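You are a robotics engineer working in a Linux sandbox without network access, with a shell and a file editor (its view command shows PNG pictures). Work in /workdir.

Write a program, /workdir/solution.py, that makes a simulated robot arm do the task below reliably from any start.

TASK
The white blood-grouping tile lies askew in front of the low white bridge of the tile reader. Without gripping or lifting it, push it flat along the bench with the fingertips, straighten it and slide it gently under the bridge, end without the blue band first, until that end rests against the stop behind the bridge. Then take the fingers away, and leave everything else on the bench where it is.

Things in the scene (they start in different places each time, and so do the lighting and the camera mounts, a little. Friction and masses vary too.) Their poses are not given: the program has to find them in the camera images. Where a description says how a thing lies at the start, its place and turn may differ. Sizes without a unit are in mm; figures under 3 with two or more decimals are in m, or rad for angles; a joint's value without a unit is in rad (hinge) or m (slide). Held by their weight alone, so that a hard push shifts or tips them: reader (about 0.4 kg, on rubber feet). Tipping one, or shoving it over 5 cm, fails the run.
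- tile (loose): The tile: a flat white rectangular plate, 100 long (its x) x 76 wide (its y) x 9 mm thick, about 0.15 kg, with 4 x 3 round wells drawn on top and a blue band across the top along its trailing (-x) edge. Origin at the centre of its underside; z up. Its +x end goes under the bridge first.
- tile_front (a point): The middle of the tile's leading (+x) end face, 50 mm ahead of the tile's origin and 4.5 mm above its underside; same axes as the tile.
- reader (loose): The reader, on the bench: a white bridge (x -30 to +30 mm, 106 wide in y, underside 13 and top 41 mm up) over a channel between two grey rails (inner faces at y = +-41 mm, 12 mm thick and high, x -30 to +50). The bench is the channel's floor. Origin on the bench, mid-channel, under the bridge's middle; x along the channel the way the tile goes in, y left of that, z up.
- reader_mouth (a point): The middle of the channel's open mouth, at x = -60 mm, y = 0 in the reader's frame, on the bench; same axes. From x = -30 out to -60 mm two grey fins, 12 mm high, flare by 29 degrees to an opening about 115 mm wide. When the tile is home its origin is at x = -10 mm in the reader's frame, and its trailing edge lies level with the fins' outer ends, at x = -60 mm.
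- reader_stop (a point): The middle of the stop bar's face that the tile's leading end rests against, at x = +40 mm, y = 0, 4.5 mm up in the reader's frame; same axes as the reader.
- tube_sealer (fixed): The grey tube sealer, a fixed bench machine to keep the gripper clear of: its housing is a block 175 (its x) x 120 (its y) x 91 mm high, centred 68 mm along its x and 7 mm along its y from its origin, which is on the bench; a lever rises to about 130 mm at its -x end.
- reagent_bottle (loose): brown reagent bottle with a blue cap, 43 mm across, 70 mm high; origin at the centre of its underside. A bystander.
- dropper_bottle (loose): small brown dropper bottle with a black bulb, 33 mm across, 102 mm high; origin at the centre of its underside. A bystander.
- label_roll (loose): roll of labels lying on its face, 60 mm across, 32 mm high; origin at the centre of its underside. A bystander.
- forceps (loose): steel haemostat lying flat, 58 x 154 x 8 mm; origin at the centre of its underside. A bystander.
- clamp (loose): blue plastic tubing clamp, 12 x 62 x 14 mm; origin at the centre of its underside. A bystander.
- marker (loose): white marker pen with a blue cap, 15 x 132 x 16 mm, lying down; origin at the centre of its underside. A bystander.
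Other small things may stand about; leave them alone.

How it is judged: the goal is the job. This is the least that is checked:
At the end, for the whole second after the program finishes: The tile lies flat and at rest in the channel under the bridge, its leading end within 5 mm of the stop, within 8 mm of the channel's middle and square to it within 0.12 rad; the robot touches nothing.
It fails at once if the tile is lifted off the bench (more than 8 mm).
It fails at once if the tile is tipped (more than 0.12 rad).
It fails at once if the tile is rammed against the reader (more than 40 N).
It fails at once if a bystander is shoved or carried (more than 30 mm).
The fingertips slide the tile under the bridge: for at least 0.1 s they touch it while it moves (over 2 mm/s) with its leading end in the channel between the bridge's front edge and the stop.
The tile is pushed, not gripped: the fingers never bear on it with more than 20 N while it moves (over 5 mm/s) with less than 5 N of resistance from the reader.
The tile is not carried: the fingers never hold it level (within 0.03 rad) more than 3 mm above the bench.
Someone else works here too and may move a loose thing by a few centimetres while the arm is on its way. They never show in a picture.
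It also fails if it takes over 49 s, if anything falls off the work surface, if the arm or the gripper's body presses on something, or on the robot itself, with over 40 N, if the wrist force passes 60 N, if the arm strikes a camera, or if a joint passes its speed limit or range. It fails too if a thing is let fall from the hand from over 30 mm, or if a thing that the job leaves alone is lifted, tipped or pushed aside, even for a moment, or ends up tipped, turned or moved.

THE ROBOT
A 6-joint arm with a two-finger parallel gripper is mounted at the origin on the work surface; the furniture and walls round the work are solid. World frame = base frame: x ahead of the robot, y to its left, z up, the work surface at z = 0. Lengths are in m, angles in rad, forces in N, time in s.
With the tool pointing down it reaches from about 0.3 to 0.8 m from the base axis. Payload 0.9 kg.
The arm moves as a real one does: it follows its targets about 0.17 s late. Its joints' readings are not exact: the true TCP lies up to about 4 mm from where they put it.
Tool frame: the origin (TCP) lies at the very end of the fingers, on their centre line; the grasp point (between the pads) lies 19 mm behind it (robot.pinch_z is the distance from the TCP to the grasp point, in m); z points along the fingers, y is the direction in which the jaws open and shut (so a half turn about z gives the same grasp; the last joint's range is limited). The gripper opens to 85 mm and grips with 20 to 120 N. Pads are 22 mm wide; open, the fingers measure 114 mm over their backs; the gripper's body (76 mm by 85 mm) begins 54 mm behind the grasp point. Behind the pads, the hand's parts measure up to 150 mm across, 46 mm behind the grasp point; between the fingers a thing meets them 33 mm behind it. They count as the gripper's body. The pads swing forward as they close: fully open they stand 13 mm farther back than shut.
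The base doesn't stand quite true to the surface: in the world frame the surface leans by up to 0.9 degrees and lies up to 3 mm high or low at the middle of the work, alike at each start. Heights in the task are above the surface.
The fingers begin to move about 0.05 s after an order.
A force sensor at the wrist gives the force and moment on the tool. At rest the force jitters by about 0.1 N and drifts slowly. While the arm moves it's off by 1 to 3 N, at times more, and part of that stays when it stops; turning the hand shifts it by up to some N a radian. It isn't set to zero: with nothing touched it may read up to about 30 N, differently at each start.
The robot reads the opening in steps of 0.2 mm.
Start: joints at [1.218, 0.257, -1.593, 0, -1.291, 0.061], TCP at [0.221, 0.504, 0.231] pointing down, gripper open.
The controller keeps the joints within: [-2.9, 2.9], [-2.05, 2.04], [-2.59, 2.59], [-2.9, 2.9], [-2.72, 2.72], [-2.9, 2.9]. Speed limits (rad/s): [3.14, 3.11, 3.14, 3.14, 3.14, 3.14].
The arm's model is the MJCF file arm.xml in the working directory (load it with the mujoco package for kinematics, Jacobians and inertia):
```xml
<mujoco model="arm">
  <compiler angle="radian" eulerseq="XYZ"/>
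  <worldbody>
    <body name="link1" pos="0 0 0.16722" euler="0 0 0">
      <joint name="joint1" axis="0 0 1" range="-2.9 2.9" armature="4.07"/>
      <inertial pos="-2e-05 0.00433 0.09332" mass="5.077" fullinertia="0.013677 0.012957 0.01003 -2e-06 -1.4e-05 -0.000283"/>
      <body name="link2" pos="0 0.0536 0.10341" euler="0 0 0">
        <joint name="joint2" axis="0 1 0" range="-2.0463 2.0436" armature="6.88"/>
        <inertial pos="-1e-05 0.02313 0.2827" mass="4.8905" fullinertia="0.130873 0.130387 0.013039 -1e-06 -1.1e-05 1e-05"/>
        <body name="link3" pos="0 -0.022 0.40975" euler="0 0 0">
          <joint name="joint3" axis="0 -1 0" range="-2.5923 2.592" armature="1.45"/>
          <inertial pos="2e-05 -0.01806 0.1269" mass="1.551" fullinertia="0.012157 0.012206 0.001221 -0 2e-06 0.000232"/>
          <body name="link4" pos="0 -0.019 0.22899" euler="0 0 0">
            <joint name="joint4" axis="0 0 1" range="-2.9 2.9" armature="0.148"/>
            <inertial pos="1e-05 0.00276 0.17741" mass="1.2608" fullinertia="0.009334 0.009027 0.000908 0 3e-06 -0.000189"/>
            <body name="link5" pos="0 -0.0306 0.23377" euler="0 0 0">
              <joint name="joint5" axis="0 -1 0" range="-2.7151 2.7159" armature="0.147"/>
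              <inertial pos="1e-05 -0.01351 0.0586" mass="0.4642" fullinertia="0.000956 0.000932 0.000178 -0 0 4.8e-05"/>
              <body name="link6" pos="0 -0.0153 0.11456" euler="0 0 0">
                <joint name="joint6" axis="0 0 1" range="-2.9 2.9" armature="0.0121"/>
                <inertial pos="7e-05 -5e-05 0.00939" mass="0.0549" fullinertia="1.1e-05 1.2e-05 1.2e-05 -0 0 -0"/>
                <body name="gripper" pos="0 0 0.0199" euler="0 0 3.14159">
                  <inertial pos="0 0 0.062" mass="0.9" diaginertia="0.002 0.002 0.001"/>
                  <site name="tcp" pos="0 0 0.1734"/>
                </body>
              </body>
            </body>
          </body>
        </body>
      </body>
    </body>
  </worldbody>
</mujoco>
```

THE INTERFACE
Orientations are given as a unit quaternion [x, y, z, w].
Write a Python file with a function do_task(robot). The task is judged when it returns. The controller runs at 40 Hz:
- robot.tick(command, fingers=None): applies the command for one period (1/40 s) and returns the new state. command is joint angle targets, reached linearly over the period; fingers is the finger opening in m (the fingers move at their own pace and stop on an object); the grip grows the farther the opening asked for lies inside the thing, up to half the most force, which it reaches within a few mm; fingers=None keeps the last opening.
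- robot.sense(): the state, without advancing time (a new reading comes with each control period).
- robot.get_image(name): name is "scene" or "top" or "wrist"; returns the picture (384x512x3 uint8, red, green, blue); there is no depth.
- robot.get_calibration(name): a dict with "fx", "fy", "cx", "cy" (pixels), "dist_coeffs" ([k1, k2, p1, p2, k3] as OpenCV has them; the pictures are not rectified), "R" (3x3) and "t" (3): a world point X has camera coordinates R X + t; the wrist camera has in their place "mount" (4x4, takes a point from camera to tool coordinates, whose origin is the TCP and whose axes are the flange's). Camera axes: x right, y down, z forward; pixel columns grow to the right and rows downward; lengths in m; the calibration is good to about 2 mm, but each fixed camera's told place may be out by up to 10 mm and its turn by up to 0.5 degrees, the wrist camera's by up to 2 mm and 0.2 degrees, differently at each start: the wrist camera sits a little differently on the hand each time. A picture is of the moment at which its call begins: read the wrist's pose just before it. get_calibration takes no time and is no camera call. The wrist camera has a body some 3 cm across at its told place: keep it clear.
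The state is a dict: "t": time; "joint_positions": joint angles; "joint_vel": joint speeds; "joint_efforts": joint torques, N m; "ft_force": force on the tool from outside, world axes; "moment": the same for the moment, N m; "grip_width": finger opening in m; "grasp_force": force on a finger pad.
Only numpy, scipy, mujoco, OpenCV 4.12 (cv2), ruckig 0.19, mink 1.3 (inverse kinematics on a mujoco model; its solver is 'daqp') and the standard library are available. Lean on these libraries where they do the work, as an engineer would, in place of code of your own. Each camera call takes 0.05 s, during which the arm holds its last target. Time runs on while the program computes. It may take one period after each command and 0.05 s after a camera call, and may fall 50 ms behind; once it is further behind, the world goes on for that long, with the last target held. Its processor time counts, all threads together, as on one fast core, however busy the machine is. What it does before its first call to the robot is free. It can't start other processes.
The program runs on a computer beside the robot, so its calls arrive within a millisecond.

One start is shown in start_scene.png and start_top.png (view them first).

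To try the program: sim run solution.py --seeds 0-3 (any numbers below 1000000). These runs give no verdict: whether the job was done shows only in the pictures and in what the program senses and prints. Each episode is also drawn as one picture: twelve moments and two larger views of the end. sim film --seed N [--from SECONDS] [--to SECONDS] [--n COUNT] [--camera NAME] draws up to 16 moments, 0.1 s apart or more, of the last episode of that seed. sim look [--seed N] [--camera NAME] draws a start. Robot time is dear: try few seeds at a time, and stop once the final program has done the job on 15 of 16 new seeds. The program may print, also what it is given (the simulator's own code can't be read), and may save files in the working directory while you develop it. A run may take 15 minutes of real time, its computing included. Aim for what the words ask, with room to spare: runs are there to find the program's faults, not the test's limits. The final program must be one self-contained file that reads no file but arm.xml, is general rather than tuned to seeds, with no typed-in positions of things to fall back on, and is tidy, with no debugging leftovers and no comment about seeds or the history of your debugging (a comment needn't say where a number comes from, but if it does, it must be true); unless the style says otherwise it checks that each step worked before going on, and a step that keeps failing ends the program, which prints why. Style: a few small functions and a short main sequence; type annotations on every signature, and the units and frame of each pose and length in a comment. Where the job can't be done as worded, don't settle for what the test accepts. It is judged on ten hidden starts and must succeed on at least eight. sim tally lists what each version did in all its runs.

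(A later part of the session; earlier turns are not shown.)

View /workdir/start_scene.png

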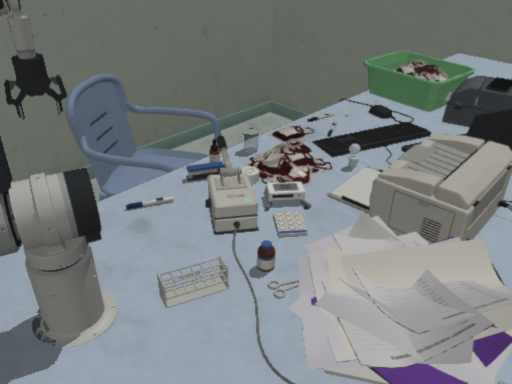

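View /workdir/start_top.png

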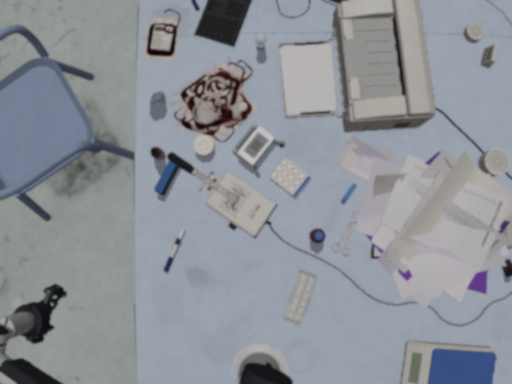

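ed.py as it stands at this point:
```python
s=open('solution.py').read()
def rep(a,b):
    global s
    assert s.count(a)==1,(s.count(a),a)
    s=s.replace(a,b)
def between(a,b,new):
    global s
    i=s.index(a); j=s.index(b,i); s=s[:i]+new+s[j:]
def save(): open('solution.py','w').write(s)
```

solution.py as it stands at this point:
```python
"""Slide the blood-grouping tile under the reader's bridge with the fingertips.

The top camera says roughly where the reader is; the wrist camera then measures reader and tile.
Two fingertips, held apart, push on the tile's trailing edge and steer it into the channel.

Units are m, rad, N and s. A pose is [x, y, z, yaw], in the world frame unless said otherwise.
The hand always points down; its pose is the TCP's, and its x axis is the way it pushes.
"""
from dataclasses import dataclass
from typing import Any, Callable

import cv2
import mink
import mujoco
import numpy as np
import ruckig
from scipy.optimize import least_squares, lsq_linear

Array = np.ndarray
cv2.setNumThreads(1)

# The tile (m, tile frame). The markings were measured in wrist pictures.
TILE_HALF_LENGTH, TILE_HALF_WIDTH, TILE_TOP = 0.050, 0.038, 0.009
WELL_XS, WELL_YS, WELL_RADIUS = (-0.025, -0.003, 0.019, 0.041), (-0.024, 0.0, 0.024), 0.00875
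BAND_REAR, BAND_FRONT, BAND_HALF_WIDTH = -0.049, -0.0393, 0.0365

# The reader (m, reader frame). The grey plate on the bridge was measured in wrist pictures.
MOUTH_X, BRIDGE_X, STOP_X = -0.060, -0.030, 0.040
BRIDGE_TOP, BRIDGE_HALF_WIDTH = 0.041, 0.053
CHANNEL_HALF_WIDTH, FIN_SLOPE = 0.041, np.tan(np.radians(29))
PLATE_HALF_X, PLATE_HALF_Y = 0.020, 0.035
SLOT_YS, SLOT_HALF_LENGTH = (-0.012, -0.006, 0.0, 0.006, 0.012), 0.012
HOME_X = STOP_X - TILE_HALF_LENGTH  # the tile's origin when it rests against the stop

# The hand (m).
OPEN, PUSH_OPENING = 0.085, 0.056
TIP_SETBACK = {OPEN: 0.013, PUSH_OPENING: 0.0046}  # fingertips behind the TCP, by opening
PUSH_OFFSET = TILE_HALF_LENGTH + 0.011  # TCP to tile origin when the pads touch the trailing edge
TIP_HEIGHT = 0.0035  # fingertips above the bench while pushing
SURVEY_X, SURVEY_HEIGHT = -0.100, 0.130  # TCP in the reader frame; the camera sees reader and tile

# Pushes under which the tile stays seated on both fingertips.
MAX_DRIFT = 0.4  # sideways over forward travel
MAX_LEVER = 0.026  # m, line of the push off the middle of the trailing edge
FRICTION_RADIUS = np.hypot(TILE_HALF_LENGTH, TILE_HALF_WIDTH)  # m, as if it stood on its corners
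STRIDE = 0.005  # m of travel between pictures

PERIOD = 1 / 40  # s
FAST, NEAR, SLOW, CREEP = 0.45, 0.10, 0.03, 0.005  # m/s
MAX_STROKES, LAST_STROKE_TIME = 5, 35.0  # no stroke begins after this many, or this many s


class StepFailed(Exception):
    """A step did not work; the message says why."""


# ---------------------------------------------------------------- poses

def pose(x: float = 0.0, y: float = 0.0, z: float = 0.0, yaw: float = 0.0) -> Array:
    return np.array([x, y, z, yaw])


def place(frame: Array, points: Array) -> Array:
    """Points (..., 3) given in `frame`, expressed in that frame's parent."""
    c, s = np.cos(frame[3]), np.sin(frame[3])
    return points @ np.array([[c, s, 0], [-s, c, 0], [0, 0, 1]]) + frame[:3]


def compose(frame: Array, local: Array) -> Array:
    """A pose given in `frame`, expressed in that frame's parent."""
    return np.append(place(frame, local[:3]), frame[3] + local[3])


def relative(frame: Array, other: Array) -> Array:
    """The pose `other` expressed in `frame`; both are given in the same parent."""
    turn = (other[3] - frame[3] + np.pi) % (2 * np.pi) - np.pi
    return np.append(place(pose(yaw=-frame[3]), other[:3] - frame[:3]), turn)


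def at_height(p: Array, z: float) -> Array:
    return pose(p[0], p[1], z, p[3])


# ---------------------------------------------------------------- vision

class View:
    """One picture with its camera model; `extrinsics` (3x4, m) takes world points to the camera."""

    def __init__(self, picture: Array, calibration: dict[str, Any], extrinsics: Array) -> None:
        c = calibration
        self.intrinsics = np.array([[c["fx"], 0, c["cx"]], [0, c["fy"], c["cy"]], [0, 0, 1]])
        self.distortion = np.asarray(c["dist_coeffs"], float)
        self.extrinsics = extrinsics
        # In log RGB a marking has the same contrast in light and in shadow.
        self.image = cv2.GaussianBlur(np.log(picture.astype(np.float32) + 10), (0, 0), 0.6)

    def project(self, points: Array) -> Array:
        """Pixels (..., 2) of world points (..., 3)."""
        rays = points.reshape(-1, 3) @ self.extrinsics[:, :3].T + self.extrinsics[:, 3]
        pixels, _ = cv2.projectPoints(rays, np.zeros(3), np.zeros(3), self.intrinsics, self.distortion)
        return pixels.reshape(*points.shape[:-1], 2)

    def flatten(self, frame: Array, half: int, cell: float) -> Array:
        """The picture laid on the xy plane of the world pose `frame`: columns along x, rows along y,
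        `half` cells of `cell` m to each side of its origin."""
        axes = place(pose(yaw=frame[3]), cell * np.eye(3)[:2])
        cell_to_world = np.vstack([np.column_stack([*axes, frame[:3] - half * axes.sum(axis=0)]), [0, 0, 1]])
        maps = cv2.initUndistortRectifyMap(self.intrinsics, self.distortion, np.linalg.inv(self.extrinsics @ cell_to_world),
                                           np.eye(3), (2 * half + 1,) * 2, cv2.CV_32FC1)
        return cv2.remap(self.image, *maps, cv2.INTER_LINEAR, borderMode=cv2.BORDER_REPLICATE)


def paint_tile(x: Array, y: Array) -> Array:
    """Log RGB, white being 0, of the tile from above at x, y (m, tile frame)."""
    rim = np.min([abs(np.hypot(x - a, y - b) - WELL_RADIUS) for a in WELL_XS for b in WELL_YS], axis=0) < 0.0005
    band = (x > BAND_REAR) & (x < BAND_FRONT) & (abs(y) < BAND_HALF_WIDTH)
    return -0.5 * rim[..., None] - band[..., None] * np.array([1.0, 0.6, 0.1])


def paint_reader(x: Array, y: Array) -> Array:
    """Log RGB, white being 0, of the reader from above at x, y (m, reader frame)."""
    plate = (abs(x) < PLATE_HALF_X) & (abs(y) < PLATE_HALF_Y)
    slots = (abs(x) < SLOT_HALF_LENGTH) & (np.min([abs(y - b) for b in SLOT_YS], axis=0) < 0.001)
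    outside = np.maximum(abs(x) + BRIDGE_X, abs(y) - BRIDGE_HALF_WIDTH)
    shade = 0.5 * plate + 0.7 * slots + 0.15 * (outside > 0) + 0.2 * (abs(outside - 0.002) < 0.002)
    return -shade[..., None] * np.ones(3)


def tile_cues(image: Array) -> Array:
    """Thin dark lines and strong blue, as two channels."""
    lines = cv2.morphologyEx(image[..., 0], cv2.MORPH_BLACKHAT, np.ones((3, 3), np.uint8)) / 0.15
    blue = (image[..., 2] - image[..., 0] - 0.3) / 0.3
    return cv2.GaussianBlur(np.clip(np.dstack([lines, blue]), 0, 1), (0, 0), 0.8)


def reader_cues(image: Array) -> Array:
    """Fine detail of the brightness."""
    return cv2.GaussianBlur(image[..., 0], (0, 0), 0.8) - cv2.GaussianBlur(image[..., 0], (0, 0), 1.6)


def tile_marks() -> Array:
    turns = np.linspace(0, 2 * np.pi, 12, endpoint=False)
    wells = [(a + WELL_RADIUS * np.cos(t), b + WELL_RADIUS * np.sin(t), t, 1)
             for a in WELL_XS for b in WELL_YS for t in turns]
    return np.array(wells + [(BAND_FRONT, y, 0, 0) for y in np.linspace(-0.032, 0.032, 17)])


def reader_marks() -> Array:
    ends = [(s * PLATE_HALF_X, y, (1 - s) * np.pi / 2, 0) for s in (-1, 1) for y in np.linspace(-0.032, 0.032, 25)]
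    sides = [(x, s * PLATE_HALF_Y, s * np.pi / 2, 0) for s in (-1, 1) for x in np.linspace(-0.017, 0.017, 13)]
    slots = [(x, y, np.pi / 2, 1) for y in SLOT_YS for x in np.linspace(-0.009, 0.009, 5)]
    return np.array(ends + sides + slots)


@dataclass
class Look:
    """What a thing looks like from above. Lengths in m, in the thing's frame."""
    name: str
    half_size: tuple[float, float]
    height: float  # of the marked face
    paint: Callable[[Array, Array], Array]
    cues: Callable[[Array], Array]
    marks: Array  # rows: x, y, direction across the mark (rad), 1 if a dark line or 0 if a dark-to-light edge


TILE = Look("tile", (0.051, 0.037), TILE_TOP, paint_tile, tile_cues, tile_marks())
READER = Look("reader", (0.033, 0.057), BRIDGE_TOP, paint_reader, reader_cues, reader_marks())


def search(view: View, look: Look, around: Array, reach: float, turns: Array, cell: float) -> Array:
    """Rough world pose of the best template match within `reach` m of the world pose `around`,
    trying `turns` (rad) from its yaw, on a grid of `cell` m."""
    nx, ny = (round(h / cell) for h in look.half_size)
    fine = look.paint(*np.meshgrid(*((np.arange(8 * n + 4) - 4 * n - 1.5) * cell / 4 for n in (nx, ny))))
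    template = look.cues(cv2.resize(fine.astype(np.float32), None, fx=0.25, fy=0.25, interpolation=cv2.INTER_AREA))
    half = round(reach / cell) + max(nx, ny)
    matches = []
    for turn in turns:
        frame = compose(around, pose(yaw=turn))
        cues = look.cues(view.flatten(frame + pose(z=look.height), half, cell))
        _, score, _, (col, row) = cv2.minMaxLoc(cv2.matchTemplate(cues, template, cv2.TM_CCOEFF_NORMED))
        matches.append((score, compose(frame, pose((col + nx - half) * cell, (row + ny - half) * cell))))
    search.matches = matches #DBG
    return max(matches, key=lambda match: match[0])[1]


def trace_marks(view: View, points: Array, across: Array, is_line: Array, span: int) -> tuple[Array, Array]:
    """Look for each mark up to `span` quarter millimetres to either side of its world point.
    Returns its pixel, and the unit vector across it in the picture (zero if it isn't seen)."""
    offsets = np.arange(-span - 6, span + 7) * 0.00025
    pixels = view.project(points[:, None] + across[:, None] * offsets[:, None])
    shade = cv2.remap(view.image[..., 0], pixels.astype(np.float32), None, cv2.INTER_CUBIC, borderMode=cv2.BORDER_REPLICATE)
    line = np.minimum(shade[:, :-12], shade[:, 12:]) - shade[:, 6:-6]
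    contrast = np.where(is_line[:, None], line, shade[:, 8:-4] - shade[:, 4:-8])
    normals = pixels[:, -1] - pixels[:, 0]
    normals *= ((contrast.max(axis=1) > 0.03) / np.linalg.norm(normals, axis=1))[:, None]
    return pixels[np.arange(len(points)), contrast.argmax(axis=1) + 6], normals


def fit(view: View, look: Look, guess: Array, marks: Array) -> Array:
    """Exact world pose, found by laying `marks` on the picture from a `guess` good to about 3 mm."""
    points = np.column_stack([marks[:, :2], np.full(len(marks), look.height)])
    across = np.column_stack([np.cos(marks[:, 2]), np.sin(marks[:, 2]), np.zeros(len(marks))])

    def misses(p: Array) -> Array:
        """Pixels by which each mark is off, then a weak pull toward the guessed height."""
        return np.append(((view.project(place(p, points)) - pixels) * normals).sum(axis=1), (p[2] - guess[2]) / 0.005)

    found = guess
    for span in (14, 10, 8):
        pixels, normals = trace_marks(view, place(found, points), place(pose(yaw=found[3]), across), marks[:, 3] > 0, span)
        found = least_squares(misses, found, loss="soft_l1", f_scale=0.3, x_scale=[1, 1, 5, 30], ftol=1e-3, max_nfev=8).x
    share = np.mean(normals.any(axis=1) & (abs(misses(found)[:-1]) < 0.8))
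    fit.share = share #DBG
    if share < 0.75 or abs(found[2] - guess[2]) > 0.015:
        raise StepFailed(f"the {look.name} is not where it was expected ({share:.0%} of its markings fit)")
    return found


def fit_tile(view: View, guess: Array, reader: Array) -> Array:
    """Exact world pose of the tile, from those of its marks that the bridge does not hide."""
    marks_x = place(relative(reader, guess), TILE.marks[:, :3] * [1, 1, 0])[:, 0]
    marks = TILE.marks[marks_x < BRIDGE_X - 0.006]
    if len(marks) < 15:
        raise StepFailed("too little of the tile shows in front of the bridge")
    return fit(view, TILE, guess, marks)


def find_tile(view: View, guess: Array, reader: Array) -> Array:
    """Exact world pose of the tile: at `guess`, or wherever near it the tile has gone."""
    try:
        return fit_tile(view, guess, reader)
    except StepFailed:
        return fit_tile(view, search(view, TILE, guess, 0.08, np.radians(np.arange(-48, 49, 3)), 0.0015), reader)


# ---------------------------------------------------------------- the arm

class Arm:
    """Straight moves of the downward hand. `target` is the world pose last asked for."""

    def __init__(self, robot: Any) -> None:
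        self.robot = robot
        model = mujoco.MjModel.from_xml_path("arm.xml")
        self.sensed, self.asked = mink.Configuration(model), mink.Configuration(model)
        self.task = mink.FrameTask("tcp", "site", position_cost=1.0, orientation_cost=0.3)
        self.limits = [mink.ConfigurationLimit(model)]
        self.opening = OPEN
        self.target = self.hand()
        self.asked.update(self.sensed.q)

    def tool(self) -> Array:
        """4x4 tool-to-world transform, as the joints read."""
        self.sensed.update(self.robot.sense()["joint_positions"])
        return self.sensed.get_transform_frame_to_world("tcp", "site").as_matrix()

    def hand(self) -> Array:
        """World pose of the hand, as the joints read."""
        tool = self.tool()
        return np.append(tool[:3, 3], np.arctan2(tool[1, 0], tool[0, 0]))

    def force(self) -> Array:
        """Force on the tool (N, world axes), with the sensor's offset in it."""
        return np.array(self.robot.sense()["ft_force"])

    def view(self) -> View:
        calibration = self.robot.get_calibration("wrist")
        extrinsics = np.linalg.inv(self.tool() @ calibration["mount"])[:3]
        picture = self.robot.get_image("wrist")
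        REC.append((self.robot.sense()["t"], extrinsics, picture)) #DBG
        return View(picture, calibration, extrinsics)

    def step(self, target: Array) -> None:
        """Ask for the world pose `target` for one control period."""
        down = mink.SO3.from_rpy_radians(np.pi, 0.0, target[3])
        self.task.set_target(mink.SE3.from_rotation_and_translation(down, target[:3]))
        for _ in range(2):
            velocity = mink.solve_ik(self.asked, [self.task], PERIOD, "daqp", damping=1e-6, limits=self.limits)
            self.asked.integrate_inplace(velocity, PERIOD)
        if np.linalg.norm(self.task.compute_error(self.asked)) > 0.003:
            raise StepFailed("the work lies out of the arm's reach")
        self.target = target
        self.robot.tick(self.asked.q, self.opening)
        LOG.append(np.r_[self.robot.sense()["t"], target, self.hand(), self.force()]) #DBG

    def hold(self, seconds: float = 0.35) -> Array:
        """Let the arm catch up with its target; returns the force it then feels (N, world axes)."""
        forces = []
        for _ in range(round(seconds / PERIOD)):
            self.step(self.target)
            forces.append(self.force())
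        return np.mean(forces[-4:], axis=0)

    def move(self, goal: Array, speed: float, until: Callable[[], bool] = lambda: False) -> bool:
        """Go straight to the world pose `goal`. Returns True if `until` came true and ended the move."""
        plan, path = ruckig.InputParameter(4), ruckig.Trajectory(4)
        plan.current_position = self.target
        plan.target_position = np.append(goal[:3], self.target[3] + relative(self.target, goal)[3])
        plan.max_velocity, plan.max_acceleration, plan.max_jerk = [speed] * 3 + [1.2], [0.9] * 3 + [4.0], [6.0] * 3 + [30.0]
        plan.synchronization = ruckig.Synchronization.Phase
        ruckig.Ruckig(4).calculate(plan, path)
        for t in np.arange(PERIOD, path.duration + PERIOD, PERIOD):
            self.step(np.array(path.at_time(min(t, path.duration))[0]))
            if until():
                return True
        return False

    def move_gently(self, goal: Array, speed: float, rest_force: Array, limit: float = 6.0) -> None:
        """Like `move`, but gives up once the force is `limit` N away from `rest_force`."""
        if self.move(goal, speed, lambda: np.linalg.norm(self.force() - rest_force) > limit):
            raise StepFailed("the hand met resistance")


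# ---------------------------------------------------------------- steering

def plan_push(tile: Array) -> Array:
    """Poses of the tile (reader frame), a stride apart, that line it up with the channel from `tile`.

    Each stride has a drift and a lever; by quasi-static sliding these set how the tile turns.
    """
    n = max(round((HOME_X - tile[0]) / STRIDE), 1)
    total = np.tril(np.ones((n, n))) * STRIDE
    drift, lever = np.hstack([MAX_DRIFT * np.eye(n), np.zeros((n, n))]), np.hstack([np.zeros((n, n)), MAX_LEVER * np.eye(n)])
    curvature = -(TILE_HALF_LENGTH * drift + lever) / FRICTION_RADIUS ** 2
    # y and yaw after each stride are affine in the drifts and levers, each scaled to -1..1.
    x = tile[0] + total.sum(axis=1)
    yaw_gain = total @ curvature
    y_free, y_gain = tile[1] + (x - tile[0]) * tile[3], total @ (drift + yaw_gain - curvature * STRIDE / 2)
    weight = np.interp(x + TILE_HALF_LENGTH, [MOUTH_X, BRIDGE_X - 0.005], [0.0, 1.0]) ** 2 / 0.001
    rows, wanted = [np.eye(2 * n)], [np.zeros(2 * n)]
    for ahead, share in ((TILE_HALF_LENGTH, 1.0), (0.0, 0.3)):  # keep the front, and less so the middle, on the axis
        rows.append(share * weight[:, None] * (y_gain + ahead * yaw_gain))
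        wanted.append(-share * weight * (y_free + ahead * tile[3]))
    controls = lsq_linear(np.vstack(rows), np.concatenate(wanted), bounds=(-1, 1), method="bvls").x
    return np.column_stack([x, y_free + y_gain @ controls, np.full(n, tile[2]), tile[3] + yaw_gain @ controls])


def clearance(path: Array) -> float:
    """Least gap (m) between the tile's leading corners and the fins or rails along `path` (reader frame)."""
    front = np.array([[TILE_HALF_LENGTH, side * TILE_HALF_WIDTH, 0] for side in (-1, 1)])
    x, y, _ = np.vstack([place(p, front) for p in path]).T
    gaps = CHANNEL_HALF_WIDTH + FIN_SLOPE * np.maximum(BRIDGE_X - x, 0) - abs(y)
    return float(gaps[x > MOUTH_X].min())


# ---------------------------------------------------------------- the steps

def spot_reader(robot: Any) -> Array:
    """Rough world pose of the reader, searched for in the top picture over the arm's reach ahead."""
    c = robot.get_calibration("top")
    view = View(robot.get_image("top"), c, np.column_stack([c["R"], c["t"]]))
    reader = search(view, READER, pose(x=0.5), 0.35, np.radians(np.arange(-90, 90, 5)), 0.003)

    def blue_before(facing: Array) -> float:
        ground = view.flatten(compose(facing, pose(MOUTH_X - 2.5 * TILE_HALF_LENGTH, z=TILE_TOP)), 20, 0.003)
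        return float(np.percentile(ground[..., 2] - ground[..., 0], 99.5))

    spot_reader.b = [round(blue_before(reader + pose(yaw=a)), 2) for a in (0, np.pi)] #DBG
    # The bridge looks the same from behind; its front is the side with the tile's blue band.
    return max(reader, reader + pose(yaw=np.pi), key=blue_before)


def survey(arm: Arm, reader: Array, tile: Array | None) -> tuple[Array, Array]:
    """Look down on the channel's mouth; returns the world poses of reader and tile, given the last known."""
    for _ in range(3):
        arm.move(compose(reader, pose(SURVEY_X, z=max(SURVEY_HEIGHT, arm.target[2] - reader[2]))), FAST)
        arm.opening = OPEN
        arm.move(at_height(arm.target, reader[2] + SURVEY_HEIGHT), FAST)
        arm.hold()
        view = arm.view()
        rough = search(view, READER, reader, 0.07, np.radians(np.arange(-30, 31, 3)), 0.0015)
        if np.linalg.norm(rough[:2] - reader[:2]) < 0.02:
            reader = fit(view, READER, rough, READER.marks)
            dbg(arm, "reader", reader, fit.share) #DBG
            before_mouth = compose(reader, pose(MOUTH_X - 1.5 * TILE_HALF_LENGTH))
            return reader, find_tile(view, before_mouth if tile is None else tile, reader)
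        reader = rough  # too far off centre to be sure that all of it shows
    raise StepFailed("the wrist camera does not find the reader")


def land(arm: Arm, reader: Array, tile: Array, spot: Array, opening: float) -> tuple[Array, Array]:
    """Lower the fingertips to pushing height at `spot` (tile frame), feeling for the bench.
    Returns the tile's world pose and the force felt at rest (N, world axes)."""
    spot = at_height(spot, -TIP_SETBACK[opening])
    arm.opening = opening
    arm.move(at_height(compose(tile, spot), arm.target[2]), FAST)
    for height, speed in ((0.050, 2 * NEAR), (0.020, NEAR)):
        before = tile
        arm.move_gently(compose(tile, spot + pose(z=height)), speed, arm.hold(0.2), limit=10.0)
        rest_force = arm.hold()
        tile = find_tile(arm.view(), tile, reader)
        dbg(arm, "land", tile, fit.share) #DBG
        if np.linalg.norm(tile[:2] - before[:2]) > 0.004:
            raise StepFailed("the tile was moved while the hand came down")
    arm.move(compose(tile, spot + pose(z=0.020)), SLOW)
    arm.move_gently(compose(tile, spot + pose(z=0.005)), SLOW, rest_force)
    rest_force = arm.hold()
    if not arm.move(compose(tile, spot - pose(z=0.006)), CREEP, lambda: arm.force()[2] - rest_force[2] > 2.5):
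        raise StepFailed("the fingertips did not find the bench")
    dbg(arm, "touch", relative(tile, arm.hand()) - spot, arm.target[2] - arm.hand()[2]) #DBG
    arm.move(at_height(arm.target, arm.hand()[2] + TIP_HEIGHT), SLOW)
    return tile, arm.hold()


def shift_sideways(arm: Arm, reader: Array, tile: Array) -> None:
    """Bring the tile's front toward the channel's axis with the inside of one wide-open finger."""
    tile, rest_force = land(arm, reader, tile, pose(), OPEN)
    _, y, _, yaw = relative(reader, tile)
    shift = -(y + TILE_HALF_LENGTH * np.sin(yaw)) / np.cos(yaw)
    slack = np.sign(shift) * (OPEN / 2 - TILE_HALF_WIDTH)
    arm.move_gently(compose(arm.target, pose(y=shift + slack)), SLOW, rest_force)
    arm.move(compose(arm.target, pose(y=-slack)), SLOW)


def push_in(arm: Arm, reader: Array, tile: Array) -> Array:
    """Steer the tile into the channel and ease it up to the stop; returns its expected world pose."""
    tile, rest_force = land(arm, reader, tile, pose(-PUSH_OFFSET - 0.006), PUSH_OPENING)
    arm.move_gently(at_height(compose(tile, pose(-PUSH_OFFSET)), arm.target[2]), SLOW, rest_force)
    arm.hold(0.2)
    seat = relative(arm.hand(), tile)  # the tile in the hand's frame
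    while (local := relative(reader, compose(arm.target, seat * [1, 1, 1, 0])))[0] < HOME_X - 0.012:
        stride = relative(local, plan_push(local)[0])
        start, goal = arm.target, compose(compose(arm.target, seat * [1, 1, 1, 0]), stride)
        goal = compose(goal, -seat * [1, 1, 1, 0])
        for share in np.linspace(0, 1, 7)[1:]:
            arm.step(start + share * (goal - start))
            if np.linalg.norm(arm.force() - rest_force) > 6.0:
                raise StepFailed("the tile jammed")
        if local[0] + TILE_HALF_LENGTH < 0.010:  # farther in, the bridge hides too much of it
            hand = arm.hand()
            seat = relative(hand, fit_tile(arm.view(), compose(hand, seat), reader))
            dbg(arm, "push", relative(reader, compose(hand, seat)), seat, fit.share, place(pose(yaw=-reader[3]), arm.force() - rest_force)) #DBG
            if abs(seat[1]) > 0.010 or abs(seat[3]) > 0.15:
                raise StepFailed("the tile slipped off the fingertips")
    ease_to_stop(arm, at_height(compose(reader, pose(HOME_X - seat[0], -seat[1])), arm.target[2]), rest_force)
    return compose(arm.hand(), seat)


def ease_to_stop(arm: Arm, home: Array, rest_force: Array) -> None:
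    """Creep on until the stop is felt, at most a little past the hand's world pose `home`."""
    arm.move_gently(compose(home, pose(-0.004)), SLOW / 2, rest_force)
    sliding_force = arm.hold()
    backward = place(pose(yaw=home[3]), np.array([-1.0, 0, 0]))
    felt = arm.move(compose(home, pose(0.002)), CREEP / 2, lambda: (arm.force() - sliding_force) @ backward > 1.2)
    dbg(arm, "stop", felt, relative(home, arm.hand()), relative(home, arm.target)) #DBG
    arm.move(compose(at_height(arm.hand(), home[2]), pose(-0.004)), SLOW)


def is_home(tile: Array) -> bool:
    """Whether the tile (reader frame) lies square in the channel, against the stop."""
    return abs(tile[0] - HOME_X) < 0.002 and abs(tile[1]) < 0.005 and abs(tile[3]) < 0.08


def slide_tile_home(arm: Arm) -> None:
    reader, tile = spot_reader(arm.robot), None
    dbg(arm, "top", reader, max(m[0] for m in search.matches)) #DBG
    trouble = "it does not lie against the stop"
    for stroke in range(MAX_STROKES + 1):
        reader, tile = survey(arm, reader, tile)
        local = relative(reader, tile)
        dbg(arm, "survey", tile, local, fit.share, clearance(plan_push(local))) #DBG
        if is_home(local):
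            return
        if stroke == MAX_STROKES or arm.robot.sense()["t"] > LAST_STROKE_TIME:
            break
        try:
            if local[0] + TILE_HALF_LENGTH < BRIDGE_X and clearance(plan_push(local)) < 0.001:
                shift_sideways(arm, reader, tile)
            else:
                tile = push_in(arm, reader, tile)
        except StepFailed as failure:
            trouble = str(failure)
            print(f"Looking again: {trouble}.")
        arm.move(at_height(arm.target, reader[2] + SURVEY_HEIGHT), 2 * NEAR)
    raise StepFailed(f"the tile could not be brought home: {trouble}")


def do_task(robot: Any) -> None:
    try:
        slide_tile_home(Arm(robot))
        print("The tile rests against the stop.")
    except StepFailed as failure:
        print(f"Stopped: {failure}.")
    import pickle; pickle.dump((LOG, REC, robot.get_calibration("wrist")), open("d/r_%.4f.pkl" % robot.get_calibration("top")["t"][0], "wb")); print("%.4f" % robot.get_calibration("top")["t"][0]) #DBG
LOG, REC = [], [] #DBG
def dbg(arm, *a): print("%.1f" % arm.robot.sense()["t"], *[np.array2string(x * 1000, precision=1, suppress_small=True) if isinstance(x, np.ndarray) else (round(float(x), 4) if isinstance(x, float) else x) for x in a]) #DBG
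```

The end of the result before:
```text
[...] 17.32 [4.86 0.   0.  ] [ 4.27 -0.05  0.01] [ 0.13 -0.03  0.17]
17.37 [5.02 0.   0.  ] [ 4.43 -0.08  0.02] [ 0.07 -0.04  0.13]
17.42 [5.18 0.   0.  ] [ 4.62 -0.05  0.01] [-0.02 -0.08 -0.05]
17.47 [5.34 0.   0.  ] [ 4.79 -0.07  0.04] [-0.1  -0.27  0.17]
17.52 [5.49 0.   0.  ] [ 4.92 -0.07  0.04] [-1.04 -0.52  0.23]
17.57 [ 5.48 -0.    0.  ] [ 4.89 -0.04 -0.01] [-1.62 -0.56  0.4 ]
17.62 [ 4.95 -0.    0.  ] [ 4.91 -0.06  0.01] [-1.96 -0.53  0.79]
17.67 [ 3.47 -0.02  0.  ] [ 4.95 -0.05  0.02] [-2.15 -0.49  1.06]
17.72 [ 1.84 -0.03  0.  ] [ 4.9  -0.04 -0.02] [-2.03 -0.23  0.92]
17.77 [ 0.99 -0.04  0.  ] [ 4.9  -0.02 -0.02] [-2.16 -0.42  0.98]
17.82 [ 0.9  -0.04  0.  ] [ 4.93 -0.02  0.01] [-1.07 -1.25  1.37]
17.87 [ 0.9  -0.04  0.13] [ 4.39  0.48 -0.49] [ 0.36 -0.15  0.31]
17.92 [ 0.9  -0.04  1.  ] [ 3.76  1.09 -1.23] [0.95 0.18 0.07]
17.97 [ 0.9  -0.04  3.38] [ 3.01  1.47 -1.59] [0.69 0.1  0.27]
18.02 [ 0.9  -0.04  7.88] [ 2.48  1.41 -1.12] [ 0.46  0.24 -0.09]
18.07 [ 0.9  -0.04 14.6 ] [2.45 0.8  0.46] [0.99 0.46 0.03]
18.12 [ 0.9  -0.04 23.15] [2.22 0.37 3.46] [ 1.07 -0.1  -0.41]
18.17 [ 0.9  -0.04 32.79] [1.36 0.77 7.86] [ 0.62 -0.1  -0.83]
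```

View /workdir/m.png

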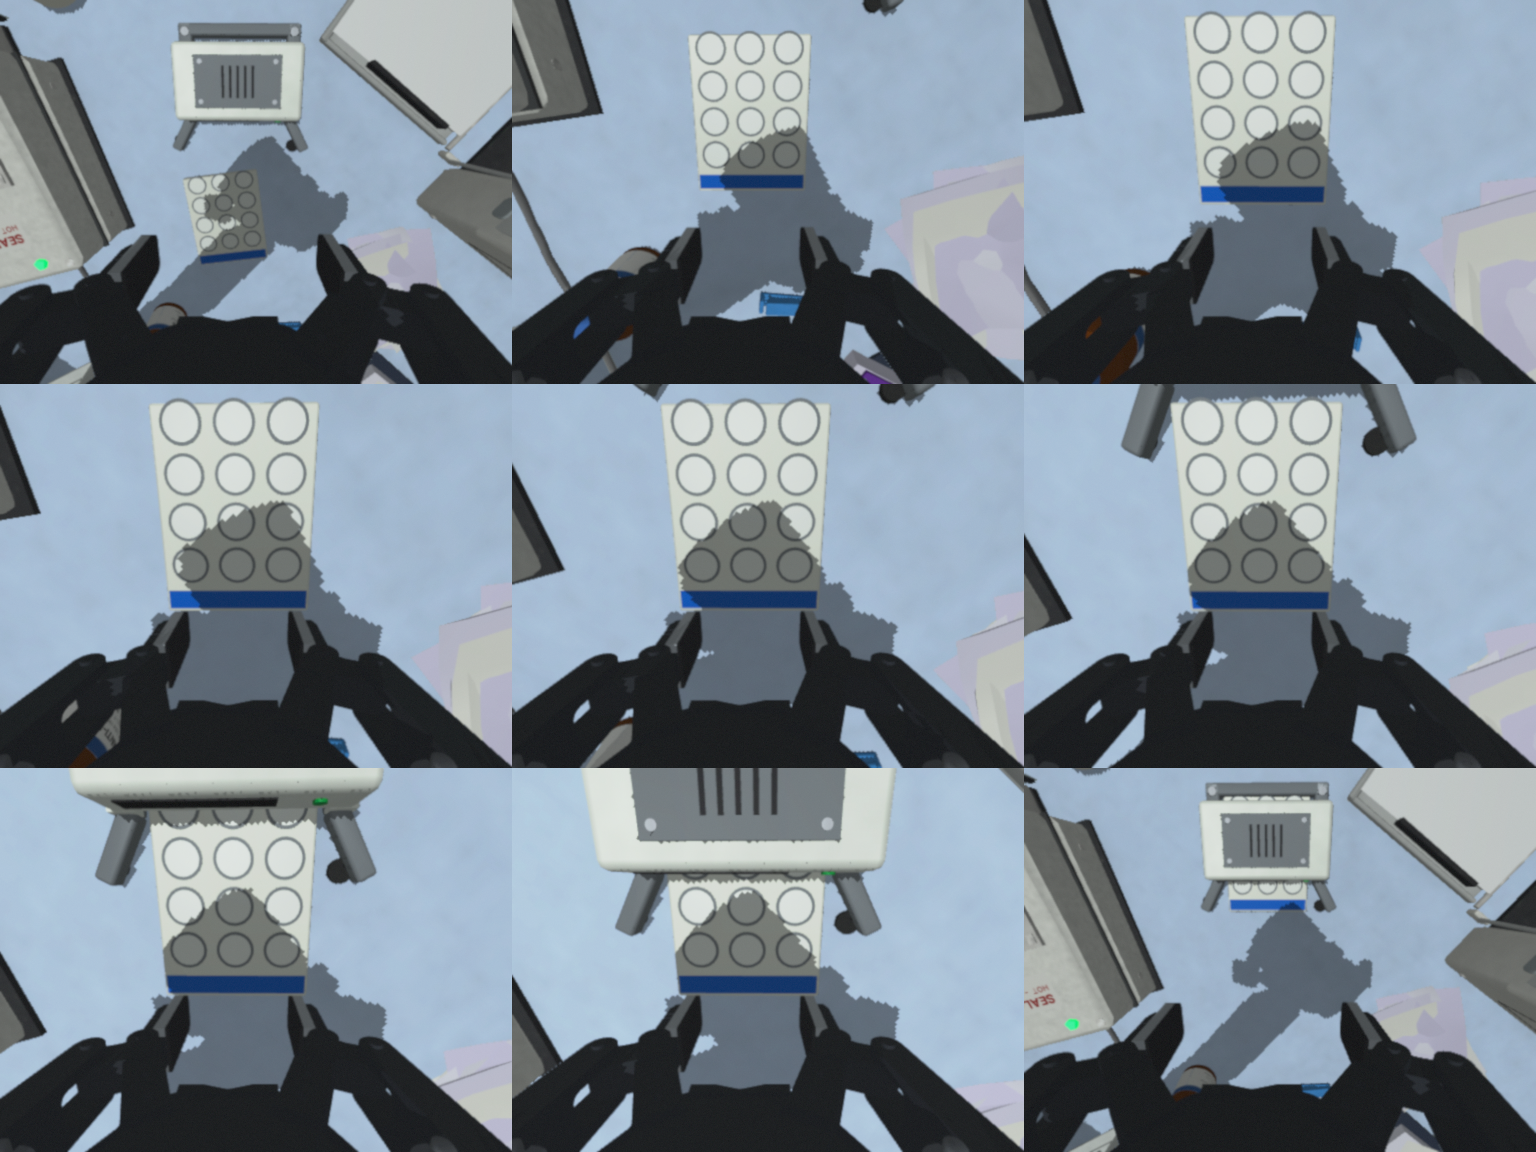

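```bash
cd /workdir; python - <<'E'
from ed import *
between("    def hold(self","    def move(self",'''    def settle(self) -> Array:
        """Let the arm, whose joints stick when they reverse, catch up with its target.
        Returns the force it then feels (N, world axes)."""
        forces, errors = [], []
        while len(errors) < 6 or (max(errors[-5:]) > 0.0008 and len(errors) < 40):
            self.step(self.target)
            forces.append(self.force())
            errors.append(np.linalg.norm(self.hand()[:3] - self.target[:3]))
        return np.mean(forces[-4:], axis=0)

''')
import ed
ed.s=ed.s.replace("arm.hold(0.2)","arm.settle()").replace("arm.hold()","arm.settle()")
between("def shift_sideways","def is_home",'''def shift_sideways(arm: Arm, reader: Array, tile: Array) -> None:
    """Bring the tile's front toward the channel's axis with the inside of one wide-open finger."""
    tile, rest_force = land(arm, reader, tile, pose(), OPEN)
    _, y, _, yaw = relative(reader, tile)
    shift = -(y + TILE_HALF_LENGTH * np.sin(yaw)) / np.cos(yaw)
    slack = np.sign(shift) * (OPEN / 2 - TILE_HALF_WIDTH)
    try:
        arm.move_gently(compose(arm.target, pose(y=shift + slack)), SLOW, rest_force)
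        arm.settle()
    finally:
        back_off(arm, pose(y=-slack))


def push_in(arm: Arm, reader: Array, tile: Array) -> Array:
    """Push the tile by its trailing edge up to the stop; returns its expected world pose."""
    tile, rest_force = land(arm, reader, tile, pose(-PUSH_OFFSET - 0.006), PUSH_OPENING)
    try:
        arm.move_gently(at_height(compose(tile, pose(-PUSH_OFFSET)), arm.target[2]), SLOW, rest_force)
        arm.settle()
        seat = steer(arm, reader, relative(arm.hand(), tile), rest_force)
        ease_to_stop(arm, at_height(compose(reader, pose(HOME_X - seat[0], -seat[1])), arm.target[2]), rest_force)
        return compose(arm.hand(), seat)
    finally:
        back_off(arm, pose(-0.005))


def steer(arm: Arm, reader: Array, seat: Array, rest_force: Array) -> Array:
    """Push stride by stride, planning anew after each picture, until the tile is nearly home.
    `seat` is the tile's pose in the hand's frame; its last measured value is returned."""
    while True:
        # Plan from where the tile will be, square on the fingertips, once the arm has caught up.
        offset = pose(*seat[:3])
        local = relative(reader, compose(arm.target, offset))
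        if local[0] > HOME_X - 0.012:
            return seat
        goal = compose(compose(reader, plan_push(local)[0]), -offset)
        start, stride = arm.target, relative(arm.target, goal)
        for share in np.linspace(0, 1, 7)[1:]:
            arm.step(compose(start, share * stride))
            if np.linalg.norm(arm.force() - rest_force) > JAM_FORCE:
                raise StepFailed("the tile jammed")
        if local[0] + TILE_HALF_LENGTH < 0.010:  # farther in, the bridge hides too much of it
            hand = arm.hand()
            seat = relative(hand, fit_tile(arm.view(), compose(hand, seat), reader))
            PUSH.append(np.r_[relative(reader, compose(hand, seat)), seat, fit.share, np.linalg.norm(arm.force() - rest_force)]) #DBG
            if abs(seat[1]) > 0.010 or abs(seat[3]) > 0.15:
                raise StepFailed("the tile slipped off the fingertips")


def ease_to_stop(arm: Arm, home: Array, rest_force: Array) -> None:
    """Creep on until the stop is felt, at most a little past the hand's world pose `home`."""
    arm.move_gently(compose(home, pose(-0.003)), SLOW / 2, rest_force)
    sliding_force = arm.settle()
    backward = place(pose(yaw=home[3]), np.array([-1.0, 0, 0]))
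    felt = arm.move(compose(home, pose(0.0035)), CREEP / 2, lambda: (arm.force() - sliding_force) @ backward > 1.2)
    P = np.array(PUSH); dbg(arm, "stop", felt, relative(home, arm.hand())[:1], "seat", P[:, 4:8].min(0), P[:, 4:8].max(0), "share", P[:, 8].min(), "F", P[:, 9].max(), "entry", P[np.argmin(abs(P[:, 0] + .08)), :4], clearance(P[:, :4])) #DBG


def back_off(arm: Arm, away: Array) -> None:
    """Take the fingertips off the tile by `away` (hand frame), so that rising cannot drag it up."""
    arm.move(compose(at_height(arm.hand(), arm.target[2]), away), SLOW)
    arm.settle()


''')
rep("limit: float = 6.0","limit: float = JAM_FORCE")
rep("MAX_STROKES, LAST","JAM_FORCE = 5.0  # N; sliding the tile takes less than 1 N\nMAX_STROKES, LAST")
rep("LOG, REC = [], []","LOG, REC, PUSH = [], [], []")
save()
E
sim run solution.py --seeds 1-4
```

```text
seed 1: ran (22.42 s, 0.23 s of it while the program computed)
  peaks (forces smoothed over 0.04 s; joint_speed as a share of its limit): {'wrist_N': 6.29, 'joint_speed': 0.37}
  printed:
    0.1 top [652.  -33.5   0.  872.7] 0.8041
    3.5 reader [656.5 -45.9   2.1 897.1] 1.0
    3.7 survey [ 572.6 -159.6    5.4  839.4] [-141.3   -5.3    3.3  -57.7] 0.9752 0.003
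    6.3 land [ 571.9 -159.2    4.3  842.6] 1.0
    7.4 land [ 571.9 -159.1    4.1  842.3] 1.0
    9.5 touch [-0.2 -0.1  0.  -0.4] -0.0009
    18.5 stop True [1.3] seat [60.8  0.1  1.  -1. ] [60.9  0.1  1.3  1. ] share 0.9876 F 1.6958 entry [-81.2  -0.2   2.1   6.5] 0.0029
    21.1 reader [656.3 -46.    2.2 896. ] 1.0
    21.1 survey [650.5 -53.2   5.  900.3] [-9.3  0.   2.8  4.3] 1.0 0.0029
    The tile rests against the stop.
    0.0133
seed 2: ran (21.97 s, 0.14 s of it while the program computed)
  peaks (forces smoothed over 0.04 s; joint_speed as a share of its limit): {'wrist_N': 7.6, 'joint_speed': 0.37}
  printed:
    0.1 top [682.6 -30.9   0.  698.1] 0.8604
    3.5 reader [672.7 -34.7   2.2 708. ] 1.0
    3.6 survey [ 565.  -118.     4.3  434.5] [-136.     6.7    2.1 -273.5] 0.9068 0.003
    6.2 land [ 564.3 -117.1    3.7  439.7] 0.9814
    7.3 land [ 564.3 -116.9    3.7  438.6] 0.9876
    9.5 touch [ 0.  -0.  -0.5 -0.1] -0.0009
    18.0 stop True [1.4] seat [60.2  0.2  1.2 -4.6] [60.3  0.4  1.8 -1.9] share 0.9222 F 1.3229 entry [-81.2   0.4   1.6  -7.9] 0.0028
    20.7 reader [672.6 -34.8   2.6 706.8] 1.0
    20.7 survey [666.2 -41.9   4.5 705.5] [-9.4 -1.2  1.9 -1.3] 0.75 0.0027
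    The tile rests against the stop.
    0.0206
seed 3: ran (22.52 s, 0.29 s of it while the program computed)
  peaks (forces smoothed over 0.04 s; joint_speed as a share of its limit): {'wrist_N': 7.27, 'joint_speed': 0.37}
  printed:
    0.1 top [650.6 -36.1   0.  785.4] 0.8425
    3.5 reader [647.9 -28.5   3.4 816.8] 0.9505
    3.7 survey [ 552.3 -137.7    5.8  607.3] [-145.    -5.     2.4 -209.5] 0.9565 0.003
    6.2 land [ 551.8 -137.3    4.9  611.5] 0.9565
    7.3 land [ 551.9 -137.1    4.6  612.1] 0.9193
    9.7 touch [-0.2 -0.2 -1.2 -0.4] -0.0009
    18.5 stop True [1.7] seat [61.8 -0.   1.9 -2.6] [61.8  0.   2.6  0.6] share 0.913 F 1.3475 entry [-78.9  -0.3   1.2   6.9] 0.0028
    21.1 reader [648.2 -28.2   3.1 815.4] 0.9406
    21.1 survey [641.6 -35.3   6.4 812.5] [-9.6 -0.1  3.2 -2.8] 0.9688 0.0029
    The tile rests against the stop.
    0.0060
seed 4: ran (21.55 s, 0.2 s of it while the program computed)
  peaks (forces smoothed over 0.04 s; joint_speed as a share of its limit): {'wrist_N': 6.95, 'joint_speed': 0.37}
  printed:
    0.1 top [665.7 -29.4   0.  698.1] 0.8059
    3.5 reader [673.6 -30.9   2.2 708.2] 1.0
    3.6 survey [ 575.2 -124.8    2.9  508.5] [-135.8   -7.2    0.7 -199.7] 0.9565 0.003
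    6.2 land [ 574.7 -124.1    2.5  511.3] 0.9938
    7.2 land [ 574.9 -123.9    2.2  511.1] 0.9876
    9.1 touch [ 0.  -0.   1.3 -0.1] -0.0009
    17.6 stop True [1.7] seat [62.   0.1 -0.4 -0.8] [62.1  0.2 -0.   2.2] share 0.9663 F 1.2659 entry [-79.2  -0.2   0.1   3.8] 0.0029
    20.2 reader [673.9 -30.8   1.5 709.5] 1.0
    20.2 survey [666.8 -36.9   2.7 707.9] [-9.4 -0.   1.3 -1.6] 1.0 0.003
    The tile rests against the stop.
    0.0146
seed 1 drawn, picture: /workdir/pics/film_8_1.png
seed 2 drawn, picture: /workdir/pics/film_8_2.png
seed 3 drawn, picture: /workdir/pics/film_8_3.png
seed 4 drawn, picture: /workdir/pics/film_8_4.png
4 run
```

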